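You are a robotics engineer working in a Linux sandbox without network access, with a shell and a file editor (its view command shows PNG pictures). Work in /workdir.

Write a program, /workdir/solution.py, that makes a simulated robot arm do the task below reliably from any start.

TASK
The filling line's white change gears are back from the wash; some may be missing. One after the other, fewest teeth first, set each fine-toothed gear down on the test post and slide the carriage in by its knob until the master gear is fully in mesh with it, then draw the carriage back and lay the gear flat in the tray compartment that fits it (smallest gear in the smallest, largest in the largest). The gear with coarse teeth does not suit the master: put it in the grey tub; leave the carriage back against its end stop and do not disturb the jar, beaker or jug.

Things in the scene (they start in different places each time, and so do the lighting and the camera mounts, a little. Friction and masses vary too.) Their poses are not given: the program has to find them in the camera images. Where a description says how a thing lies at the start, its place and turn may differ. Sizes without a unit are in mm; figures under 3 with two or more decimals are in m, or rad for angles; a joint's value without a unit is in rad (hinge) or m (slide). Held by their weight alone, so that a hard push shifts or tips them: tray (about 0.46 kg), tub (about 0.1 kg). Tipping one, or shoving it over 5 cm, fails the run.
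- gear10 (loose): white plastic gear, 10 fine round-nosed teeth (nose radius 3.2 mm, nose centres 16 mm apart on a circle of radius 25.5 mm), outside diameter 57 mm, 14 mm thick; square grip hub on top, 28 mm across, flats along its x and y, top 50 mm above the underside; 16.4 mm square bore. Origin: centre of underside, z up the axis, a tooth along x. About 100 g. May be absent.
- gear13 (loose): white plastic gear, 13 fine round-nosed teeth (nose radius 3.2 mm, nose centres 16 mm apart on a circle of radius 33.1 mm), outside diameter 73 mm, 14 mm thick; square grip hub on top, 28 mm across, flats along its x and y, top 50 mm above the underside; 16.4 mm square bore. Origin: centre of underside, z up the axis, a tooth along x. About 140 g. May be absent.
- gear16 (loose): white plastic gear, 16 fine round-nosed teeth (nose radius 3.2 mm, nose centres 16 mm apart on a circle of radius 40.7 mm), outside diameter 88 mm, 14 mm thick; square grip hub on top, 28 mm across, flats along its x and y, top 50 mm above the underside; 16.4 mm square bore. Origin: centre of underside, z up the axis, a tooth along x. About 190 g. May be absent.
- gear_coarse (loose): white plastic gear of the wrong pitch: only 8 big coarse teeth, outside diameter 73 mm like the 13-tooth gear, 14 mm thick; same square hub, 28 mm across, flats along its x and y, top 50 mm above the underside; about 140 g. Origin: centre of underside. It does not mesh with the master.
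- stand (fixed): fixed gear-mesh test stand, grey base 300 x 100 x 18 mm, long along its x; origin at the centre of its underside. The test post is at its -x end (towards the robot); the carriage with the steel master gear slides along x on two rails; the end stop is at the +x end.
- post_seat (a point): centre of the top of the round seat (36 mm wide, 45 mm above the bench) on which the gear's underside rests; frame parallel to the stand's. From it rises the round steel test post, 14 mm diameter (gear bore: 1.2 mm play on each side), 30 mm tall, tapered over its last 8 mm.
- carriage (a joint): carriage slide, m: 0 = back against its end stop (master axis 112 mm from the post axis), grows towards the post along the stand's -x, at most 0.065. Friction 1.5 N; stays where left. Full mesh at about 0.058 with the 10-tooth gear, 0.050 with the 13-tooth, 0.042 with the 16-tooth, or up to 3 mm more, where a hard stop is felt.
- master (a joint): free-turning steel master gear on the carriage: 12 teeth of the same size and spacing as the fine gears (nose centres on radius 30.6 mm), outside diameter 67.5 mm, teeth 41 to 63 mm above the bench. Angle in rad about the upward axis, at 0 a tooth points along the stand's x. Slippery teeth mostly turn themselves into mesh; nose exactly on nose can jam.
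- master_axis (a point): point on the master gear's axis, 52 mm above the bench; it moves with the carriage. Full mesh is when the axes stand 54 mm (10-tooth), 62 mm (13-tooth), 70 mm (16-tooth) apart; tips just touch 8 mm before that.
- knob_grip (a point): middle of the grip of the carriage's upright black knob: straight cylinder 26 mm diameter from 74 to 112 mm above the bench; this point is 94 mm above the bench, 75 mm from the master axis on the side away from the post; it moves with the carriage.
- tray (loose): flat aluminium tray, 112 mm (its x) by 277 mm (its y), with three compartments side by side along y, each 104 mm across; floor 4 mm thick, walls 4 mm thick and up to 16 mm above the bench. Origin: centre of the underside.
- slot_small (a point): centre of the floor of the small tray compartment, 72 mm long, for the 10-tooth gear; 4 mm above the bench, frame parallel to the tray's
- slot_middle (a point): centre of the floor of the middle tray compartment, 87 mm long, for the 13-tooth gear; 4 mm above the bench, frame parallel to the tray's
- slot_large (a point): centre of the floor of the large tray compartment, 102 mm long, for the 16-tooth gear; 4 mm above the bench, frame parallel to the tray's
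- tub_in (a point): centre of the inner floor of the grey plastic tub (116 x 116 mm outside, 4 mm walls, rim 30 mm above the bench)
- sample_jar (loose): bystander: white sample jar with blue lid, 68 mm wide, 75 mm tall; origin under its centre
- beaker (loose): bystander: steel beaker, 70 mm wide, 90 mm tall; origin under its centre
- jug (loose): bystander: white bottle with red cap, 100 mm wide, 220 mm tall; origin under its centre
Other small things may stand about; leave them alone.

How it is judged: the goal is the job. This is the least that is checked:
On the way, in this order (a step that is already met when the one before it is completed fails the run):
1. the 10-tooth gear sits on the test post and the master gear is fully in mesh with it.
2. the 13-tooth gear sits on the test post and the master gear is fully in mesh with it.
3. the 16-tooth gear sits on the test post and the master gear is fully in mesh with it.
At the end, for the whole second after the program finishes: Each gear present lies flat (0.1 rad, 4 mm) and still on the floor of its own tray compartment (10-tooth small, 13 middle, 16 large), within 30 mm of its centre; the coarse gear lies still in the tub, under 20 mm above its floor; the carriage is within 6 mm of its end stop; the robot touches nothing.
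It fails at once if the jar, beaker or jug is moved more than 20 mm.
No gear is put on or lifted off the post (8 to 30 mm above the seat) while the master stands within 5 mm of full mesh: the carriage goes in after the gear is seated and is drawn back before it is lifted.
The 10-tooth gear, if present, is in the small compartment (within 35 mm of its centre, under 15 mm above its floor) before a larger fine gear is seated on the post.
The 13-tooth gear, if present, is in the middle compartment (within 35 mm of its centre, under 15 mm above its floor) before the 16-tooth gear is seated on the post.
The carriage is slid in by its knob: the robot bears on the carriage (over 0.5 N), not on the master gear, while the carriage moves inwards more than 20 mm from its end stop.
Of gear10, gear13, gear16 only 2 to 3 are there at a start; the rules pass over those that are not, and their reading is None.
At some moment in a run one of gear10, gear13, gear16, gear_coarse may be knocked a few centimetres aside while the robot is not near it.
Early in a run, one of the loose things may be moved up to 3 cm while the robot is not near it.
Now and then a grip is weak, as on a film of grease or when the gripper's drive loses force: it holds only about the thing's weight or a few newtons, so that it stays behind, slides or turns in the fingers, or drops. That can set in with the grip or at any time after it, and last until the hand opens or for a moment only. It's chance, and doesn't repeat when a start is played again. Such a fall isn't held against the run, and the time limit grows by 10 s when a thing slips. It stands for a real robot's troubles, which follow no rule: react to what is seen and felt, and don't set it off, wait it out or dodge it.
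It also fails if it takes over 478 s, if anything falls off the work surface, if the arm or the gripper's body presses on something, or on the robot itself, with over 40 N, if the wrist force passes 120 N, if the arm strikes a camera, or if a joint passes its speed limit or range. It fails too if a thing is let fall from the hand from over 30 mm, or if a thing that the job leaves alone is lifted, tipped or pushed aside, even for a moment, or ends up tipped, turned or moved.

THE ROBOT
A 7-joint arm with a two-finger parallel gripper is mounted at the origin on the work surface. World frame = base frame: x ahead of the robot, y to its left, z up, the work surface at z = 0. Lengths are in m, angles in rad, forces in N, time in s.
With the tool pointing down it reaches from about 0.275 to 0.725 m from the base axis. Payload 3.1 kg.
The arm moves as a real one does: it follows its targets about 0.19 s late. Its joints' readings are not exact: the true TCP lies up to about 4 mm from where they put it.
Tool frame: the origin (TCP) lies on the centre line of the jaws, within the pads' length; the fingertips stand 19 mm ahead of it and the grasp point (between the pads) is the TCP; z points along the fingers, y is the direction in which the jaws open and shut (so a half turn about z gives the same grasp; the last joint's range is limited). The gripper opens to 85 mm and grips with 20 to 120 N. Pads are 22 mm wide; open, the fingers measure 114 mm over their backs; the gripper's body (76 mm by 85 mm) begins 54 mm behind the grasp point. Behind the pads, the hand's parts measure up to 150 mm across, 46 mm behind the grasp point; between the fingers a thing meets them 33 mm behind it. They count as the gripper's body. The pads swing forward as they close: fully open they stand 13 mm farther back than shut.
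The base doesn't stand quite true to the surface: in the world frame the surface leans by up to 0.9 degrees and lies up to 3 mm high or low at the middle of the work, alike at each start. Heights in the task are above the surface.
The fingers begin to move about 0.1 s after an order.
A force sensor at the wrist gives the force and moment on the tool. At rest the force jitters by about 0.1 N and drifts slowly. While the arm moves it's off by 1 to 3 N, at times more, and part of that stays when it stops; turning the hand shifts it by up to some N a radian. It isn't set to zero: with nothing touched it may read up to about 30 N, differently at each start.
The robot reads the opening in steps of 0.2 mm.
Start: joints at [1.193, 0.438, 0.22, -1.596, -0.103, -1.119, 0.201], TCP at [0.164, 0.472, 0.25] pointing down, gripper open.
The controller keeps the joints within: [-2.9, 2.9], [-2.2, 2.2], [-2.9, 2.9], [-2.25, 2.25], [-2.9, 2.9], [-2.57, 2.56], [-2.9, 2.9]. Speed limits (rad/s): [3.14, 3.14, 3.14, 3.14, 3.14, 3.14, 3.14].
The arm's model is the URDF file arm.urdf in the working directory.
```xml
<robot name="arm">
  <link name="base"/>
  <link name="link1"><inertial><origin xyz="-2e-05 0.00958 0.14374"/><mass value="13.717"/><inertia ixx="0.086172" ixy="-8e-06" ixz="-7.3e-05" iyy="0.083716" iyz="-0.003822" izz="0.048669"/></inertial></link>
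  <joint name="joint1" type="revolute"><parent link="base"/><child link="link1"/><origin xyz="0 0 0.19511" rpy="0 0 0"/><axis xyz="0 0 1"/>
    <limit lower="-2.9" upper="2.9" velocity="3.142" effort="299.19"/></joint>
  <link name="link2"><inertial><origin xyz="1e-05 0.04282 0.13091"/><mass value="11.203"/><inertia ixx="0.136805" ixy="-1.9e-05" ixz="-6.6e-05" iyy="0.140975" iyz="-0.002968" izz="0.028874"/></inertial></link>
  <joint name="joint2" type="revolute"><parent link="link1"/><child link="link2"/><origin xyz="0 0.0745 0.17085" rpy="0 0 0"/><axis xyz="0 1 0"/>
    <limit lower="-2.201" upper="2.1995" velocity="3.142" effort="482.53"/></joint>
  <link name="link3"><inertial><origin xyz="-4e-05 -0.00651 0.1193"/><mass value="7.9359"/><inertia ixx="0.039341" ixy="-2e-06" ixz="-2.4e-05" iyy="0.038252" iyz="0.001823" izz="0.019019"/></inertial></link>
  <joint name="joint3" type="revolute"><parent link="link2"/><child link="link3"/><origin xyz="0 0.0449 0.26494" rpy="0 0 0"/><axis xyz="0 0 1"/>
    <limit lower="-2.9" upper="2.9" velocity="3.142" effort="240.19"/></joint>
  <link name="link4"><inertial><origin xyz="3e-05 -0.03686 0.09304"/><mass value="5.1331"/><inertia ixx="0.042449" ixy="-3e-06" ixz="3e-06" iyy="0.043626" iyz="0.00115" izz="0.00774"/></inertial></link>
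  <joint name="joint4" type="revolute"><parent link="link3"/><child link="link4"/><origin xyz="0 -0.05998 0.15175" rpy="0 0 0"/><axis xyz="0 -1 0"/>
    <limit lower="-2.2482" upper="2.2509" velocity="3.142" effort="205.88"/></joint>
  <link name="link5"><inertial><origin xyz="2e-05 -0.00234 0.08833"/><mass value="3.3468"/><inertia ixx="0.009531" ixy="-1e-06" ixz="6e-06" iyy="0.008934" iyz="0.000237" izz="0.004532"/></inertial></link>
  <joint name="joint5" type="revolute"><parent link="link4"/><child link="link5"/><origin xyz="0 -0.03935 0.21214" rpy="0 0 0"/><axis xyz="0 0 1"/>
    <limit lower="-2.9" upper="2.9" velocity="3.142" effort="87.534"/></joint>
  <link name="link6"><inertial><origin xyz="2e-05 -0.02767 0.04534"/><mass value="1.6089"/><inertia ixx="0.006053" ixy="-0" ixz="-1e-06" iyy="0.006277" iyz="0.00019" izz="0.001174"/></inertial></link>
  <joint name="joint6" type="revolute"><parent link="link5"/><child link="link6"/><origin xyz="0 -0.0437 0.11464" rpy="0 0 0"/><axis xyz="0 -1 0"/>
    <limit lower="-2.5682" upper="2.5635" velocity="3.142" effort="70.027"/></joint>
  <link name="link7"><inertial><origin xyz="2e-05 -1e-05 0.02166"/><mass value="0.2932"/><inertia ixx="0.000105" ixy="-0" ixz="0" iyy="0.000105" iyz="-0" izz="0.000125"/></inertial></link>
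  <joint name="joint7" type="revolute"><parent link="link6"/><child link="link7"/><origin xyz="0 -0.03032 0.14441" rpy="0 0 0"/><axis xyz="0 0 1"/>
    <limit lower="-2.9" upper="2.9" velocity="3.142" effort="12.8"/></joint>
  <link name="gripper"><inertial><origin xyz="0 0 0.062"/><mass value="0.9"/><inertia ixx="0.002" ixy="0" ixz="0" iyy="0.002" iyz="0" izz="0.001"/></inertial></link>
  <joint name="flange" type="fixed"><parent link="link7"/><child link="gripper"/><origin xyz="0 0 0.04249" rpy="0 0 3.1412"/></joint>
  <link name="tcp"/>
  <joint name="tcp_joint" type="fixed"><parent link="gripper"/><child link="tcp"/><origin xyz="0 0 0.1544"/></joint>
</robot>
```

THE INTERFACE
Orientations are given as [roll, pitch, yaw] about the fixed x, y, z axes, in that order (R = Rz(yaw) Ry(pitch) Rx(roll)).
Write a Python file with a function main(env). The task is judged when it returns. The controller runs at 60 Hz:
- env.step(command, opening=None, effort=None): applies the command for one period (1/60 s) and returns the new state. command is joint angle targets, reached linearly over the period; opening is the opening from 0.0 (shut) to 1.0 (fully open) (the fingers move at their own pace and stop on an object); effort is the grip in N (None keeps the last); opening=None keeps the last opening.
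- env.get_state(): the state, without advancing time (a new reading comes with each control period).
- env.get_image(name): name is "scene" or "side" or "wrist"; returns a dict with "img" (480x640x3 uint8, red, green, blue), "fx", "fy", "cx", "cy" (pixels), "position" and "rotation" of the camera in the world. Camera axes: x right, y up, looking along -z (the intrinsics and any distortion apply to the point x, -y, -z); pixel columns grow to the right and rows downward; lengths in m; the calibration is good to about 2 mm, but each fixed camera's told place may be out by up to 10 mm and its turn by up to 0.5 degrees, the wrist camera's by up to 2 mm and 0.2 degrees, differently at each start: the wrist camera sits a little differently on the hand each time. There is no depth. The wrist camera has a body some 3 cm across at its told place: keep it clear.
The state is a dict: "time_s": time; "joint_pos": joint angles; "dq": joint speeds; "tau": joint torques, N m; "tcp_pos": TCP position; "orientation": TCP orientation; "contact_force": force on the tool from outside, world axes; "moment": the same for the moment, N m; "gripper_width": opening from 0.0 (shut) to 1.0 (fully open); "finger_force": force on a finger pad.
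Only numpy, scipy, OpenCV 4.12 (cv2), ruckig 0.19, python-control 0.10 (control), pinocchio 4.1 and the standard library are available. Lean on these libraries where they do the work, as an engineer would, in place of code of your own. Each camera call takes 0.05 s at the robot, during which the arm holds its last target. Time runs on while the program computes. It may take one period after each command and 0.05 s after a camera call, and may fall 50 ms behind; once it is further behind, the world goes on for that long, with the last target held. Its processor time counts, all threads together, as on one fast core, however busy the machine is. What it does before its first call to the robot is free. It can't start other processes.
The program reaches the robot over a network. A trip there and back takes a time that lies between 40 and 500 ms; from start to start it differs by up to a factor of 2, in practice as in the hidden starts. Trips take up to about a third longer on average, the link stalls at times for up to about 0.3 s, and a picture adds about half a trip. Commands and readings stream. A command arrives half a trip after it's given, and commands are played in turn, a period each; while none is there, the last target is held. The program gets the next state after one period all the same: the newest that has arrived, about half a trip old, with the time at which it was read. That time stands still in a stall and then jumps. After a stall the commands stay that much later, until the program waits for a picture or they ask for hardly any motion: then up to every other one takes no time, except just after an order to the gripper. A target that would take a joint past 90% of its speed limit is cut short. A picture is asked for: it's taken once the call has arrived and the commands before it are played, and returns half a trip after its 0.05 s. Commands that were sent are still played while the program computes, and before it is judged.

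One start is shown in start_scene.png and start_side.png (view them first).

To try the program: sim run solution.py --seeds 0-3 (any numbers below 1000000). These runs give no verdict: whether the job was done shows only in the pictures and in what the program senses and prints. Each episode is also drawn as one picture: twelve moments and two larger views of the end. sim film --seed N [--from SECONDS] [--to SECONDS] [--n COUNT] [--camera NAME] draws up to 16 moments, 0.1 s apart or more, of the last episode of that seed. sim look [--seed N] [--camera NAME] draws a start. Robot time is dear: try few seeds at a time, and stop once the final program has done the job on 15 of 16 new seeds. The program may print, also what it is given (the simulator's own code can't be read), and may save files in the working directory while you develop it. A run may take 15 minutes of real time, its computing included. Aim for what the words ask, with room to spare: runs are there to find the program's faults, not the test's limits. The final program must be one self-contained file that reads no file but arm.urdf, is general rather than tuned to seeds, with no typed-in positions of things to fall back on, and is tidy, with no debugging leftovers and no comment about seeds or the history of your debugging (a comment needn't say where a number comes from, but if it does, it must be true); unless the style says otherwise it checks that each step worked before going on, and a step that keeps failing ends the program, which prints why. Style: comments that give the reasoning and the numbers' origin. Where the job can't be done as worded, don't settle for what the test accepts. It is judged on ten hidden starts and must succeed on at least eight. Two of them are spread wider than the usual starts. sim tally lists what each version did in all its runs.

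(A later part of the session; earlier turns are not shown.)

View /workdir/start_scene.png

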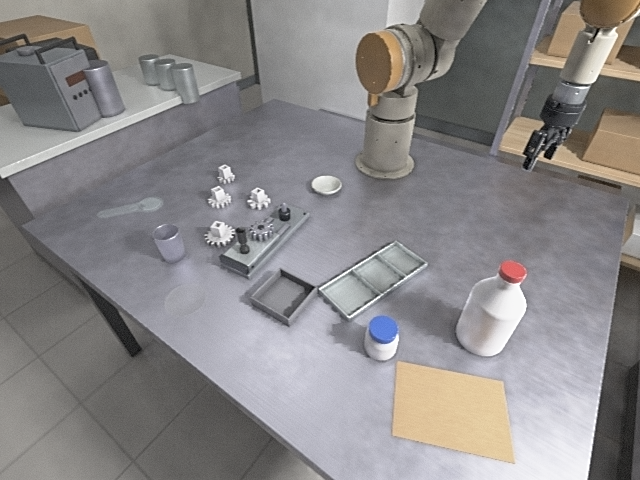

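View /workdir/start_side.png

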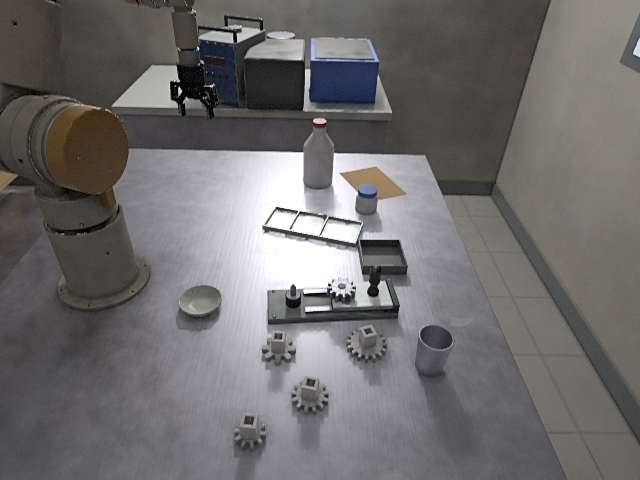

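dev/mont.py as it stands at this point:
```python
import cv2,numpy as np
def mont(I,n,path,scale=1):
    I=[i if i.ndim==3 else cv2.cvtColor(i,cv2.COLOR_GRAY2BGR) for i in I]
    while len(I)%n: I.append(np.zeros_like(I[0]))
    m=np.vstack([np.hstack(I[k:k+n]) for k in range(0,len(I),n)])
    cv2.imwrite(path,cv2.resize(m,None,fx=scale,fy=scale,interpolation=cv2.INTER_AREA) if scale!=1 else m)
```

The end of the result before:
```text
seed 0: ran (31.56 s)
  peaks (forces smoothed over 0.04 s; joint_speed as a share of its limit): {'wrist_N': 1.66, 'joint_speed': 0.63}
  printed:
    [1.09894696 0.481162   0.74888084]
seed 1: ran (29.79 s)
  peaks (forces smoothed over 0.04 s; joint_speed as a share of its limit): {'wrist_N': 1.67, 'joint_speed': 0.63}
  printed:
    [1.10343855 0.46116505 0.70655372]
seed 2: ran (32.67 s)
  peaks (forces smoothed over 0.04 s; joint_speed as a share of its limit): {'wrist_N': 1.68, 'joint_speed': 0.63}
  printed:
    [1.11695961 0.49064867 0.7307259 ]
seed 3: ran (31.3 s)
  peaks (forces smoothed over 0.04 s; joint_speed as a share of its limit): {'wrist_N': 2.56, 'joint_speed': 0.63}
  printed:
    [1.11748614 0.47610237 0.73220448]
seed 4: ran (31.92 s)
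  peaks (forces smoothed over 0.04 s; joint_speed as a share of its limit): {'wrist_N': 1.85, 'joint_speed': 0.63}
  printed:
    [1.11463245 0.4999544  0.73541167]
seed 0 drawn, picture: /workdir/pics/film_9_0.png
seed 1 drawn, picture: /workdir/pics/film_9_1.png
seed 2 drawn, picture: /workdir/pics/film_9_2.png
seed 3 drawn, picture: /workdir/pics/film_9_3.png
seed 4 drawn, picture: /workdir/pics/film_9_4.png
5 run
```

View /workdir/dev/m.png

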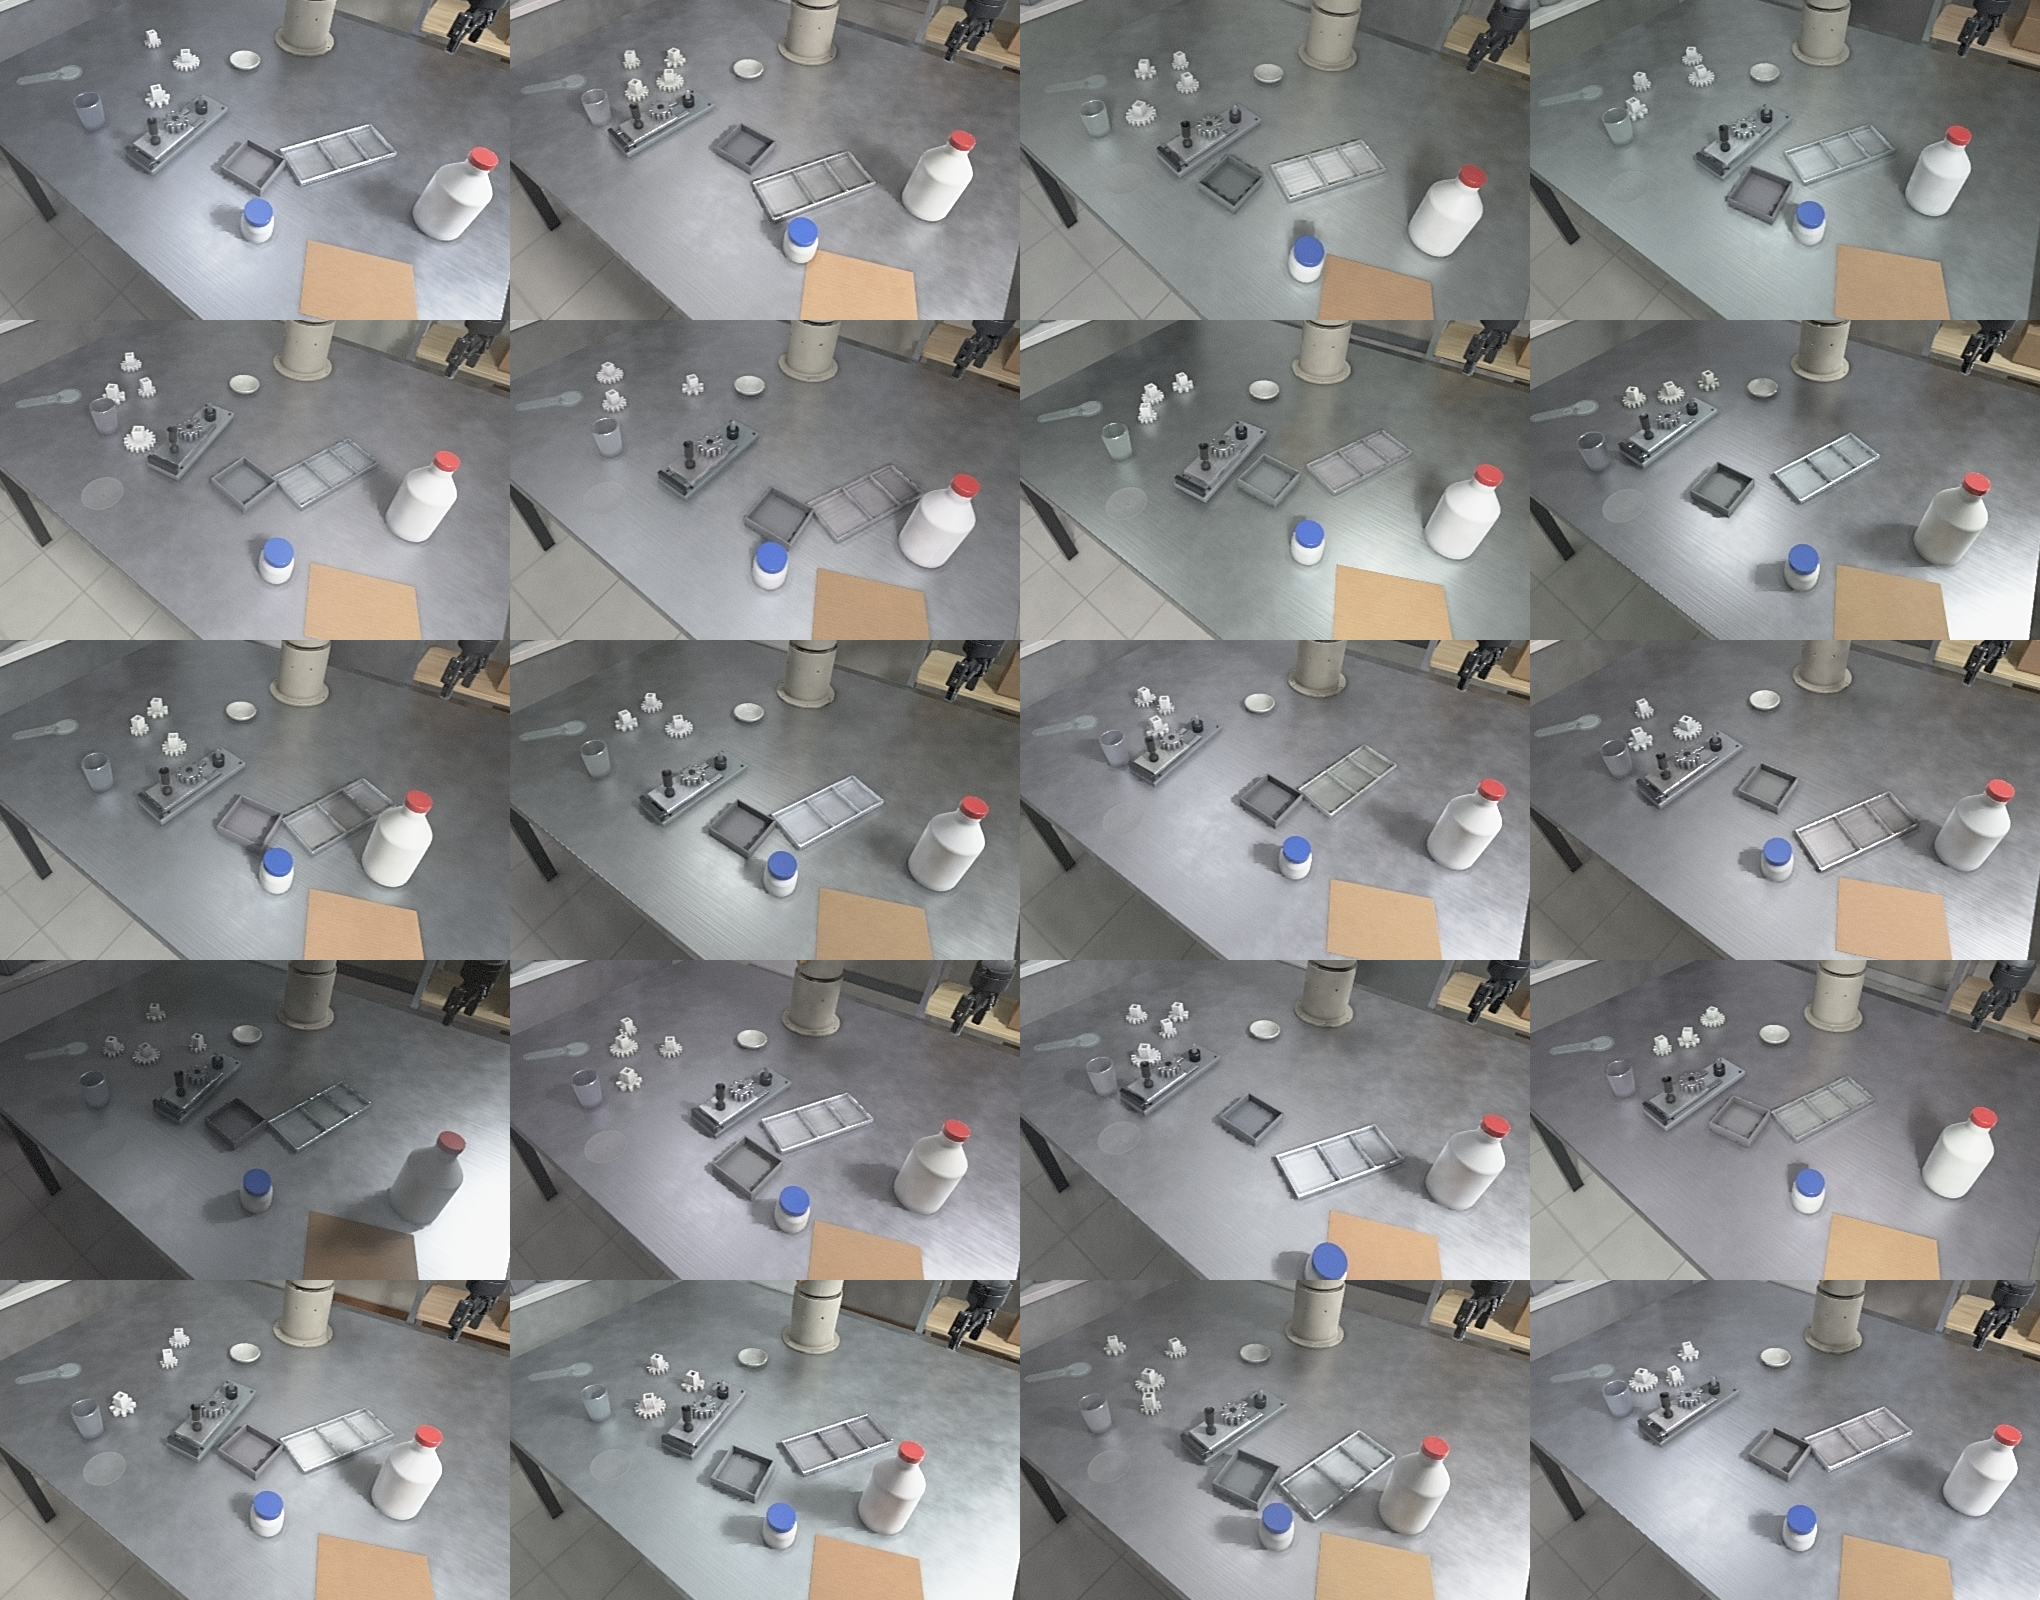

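```bash
cd /workdir/dev; mv data/b109895.pkl data/b0.pkl; mv data/b110344.pkl data/b1.pkl; mv data/b111696.pkl data/b2.pkl; mv data/b111749.pkl data/b3.pkl; mv data/b111463.pkl data/b4.pkl
python -c "
import pickle;from mont import *
I=[]
for k in [0,1,2,3,4]:
  L=pickle.load(open(f'data/b{k}.pkl','rb'))
  I+=[d['img'][...,::-1] for d in L[2:7]]
mont(I,5,'m.png',.62)
I=[]
for k in [0,1,2,4]:
  L=pickle.load(open(f'data/b{k}.pkl','rb'))
  I+=[d['img'][:340,:,::-1] for d in [L[7],L[8],L[10]]]
mont(I,3,'m2.png',1)"
```

View /workdir/dev/m.png

View /workdir/dev/m2.png

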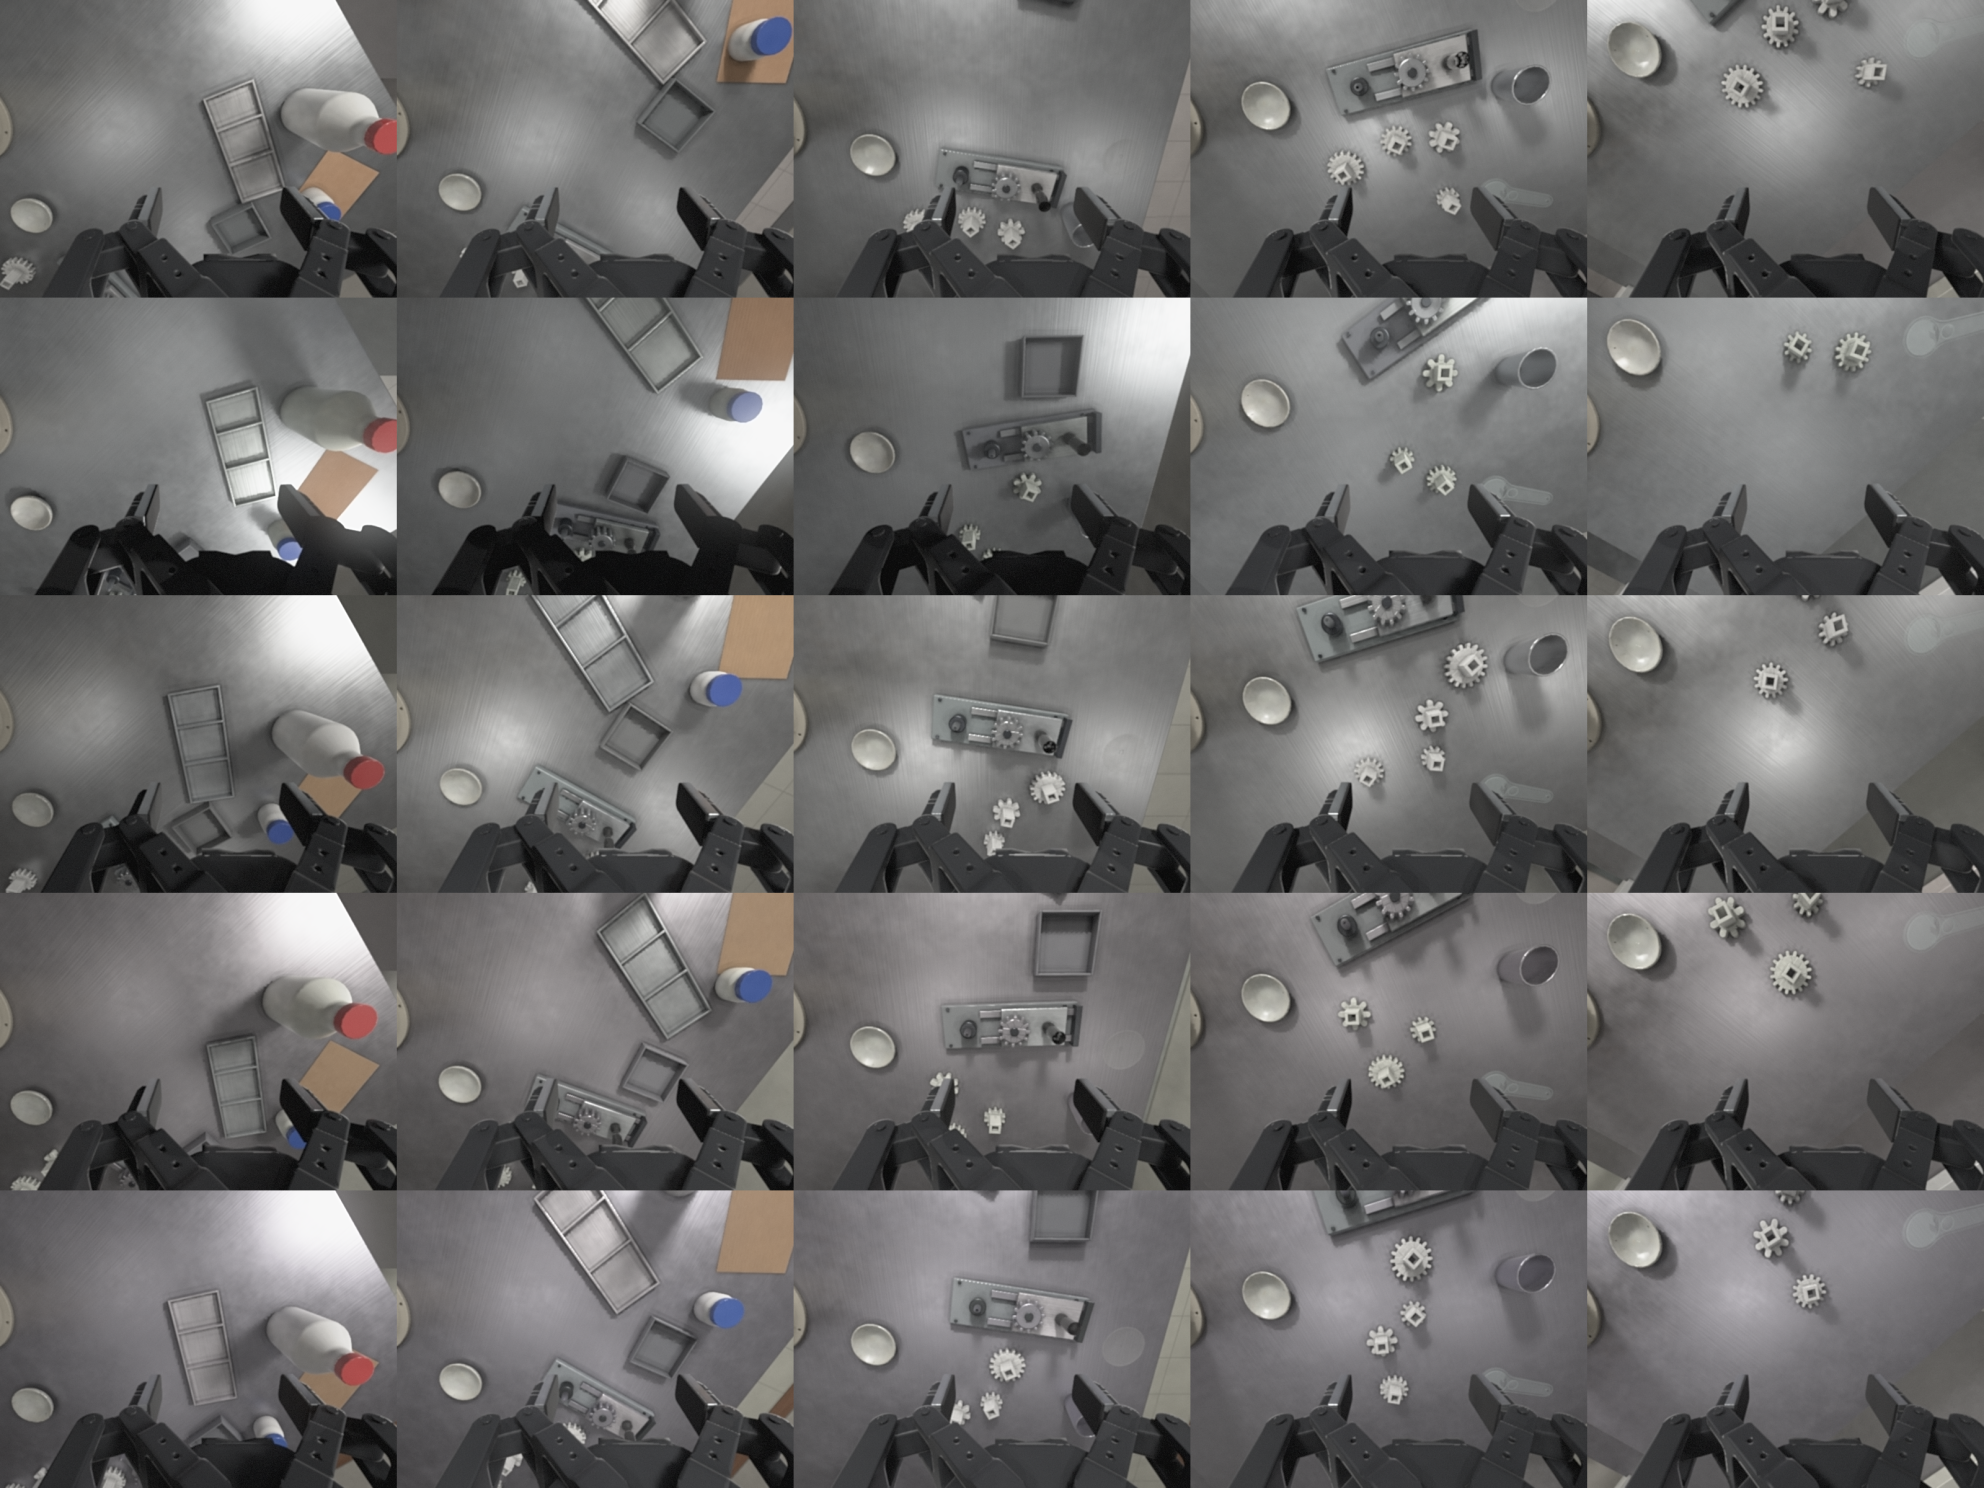

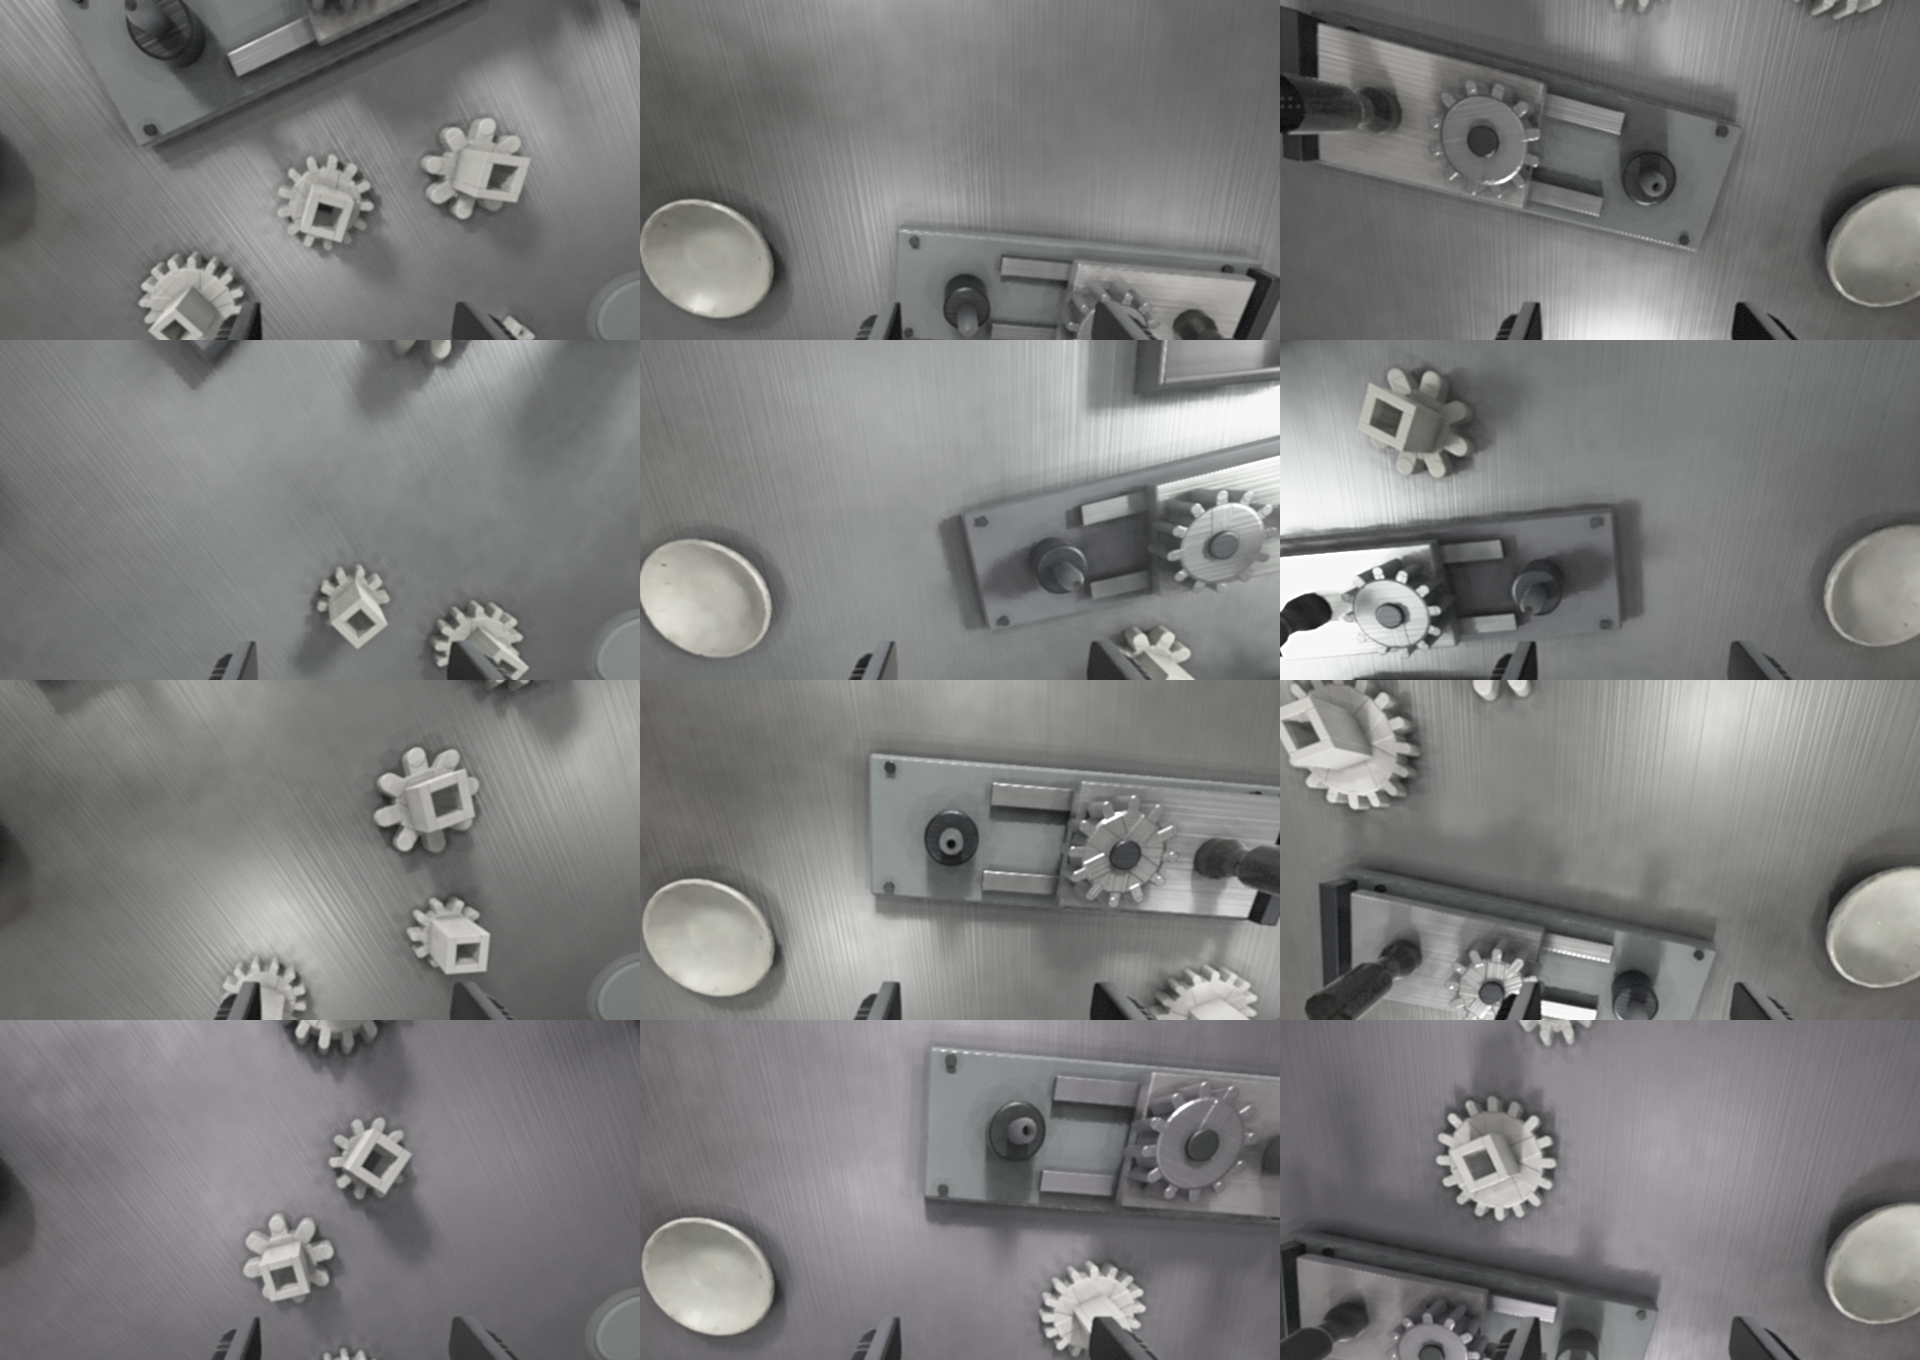

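```bash
cd /workdir/dev; cat > v0.py <<'E'
import numpy as np,cv2,pickle
from scipy.spatial.transform import Rotation as Rot
from mont import *
def proj(d,P):
    R=Rot.from_euler('xyz',d['rotation']).as_matrix(); c=(P-d['position'])@R
    return np.stack([d['cx']+d['fx']*c[...,0]/-c[...,2],d['cy']+d['fy']*c[...,1]/c[...,2]],-1)
def back(d,u,v,z):
    R=Rot.from_euler('xyz',d['rotation']).as_matrix(); r=R@[(u-d['cx'])/d['fx'],-(v-d['cy'])/d['fy'],-1]
    return d['position']+r*(z-d['position'][2])/r[2]
def ortho(d,c,yaw,z,xr,yr,res,grid=.01):
    X,Y=np.meshgrid(np.arange(*xr,res),np.arange(*yr,res))
    P=np.stack([c[0]+X*np.cos(yaw)-Y*np.sin(yaw),c[1]+X*np.sin(yaw)+Y*np.cos(yaw),0*X+z],-1)
    m=proj(d,P).astype(np.float32); o=cv2.remap(d['img'][...,::-1].copy(),m,None,cv2.INTER_CUBIC)
    o=cv2.normalize(o,None,0,255,cv2.NORM_MINMAX)
    for x in np.arange(np.ceil(xr[0]/grid),xr[1]/grid):
        for y in np.arange(np.ceil(yr[0]/grid),yr[1]/grid):
            cv2.circle(o,(int(round((x*grid-xr[0])/res)),int(round((y*grid-yr[0])/res))),1,(0,0,255) if x%5==0 and y%5==0 else (0,255,0),-1)
    return o
if __name__=='__main__':
    L=pickle.load(open('data/b2.pkl','rb')); d=L[8]
    p=back(d,951-640,838-680,.045); m=back(d,1125-640,855-680,.065); print(p,m,np.linalg.norm(p-m))
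    yaw=np.arctan2(*(m-p)[1::-1])
    I=[ortho(e,p,yaw,z,(-.06,.26),(-.065,.065),.00033) for z in [.018,.034] for e in (L[8],L[11])]+[ortho(L[4],p,yaw,z,(-.06,.26),(-.065,.065),.00033) for z in [.018,.034]]
    mont(I,2,'m.png')
    L=pickle.load(open('data/b4.pkl','rb'));I=[]
    for d,u,v in [(L[7],371,1160-1020),(L[7],289,1257-1020),(L[10],1496-1280,1158-1020)]:
        I.append(ortho(d,back(d,u,v,.014),0,.014,(-.05,.05),(-.05,.05),.0002))
    L=pickle.load(open('data/b2.pkl','rb'))
    for d,u,v,z in [(L[7],428,800-680,.014),(L[8],1125-640,850-680,.063),(L[8],951-640,838-680,.045)]:
        I.append(ortho(d,back(d,u,v,z),0,z,(-.05,.05),(-.05,.05),.0002))
    mont(I,3,'m2.png')
E
python v0.py
```

View /workdir/dev/m.png

View /workdir/dev/m2.png

```text
[ 0.453561   -0.01896811  0.045     ] [ 0.55695038 -0.03456755  0.065     ] 0.10645518014326606
```

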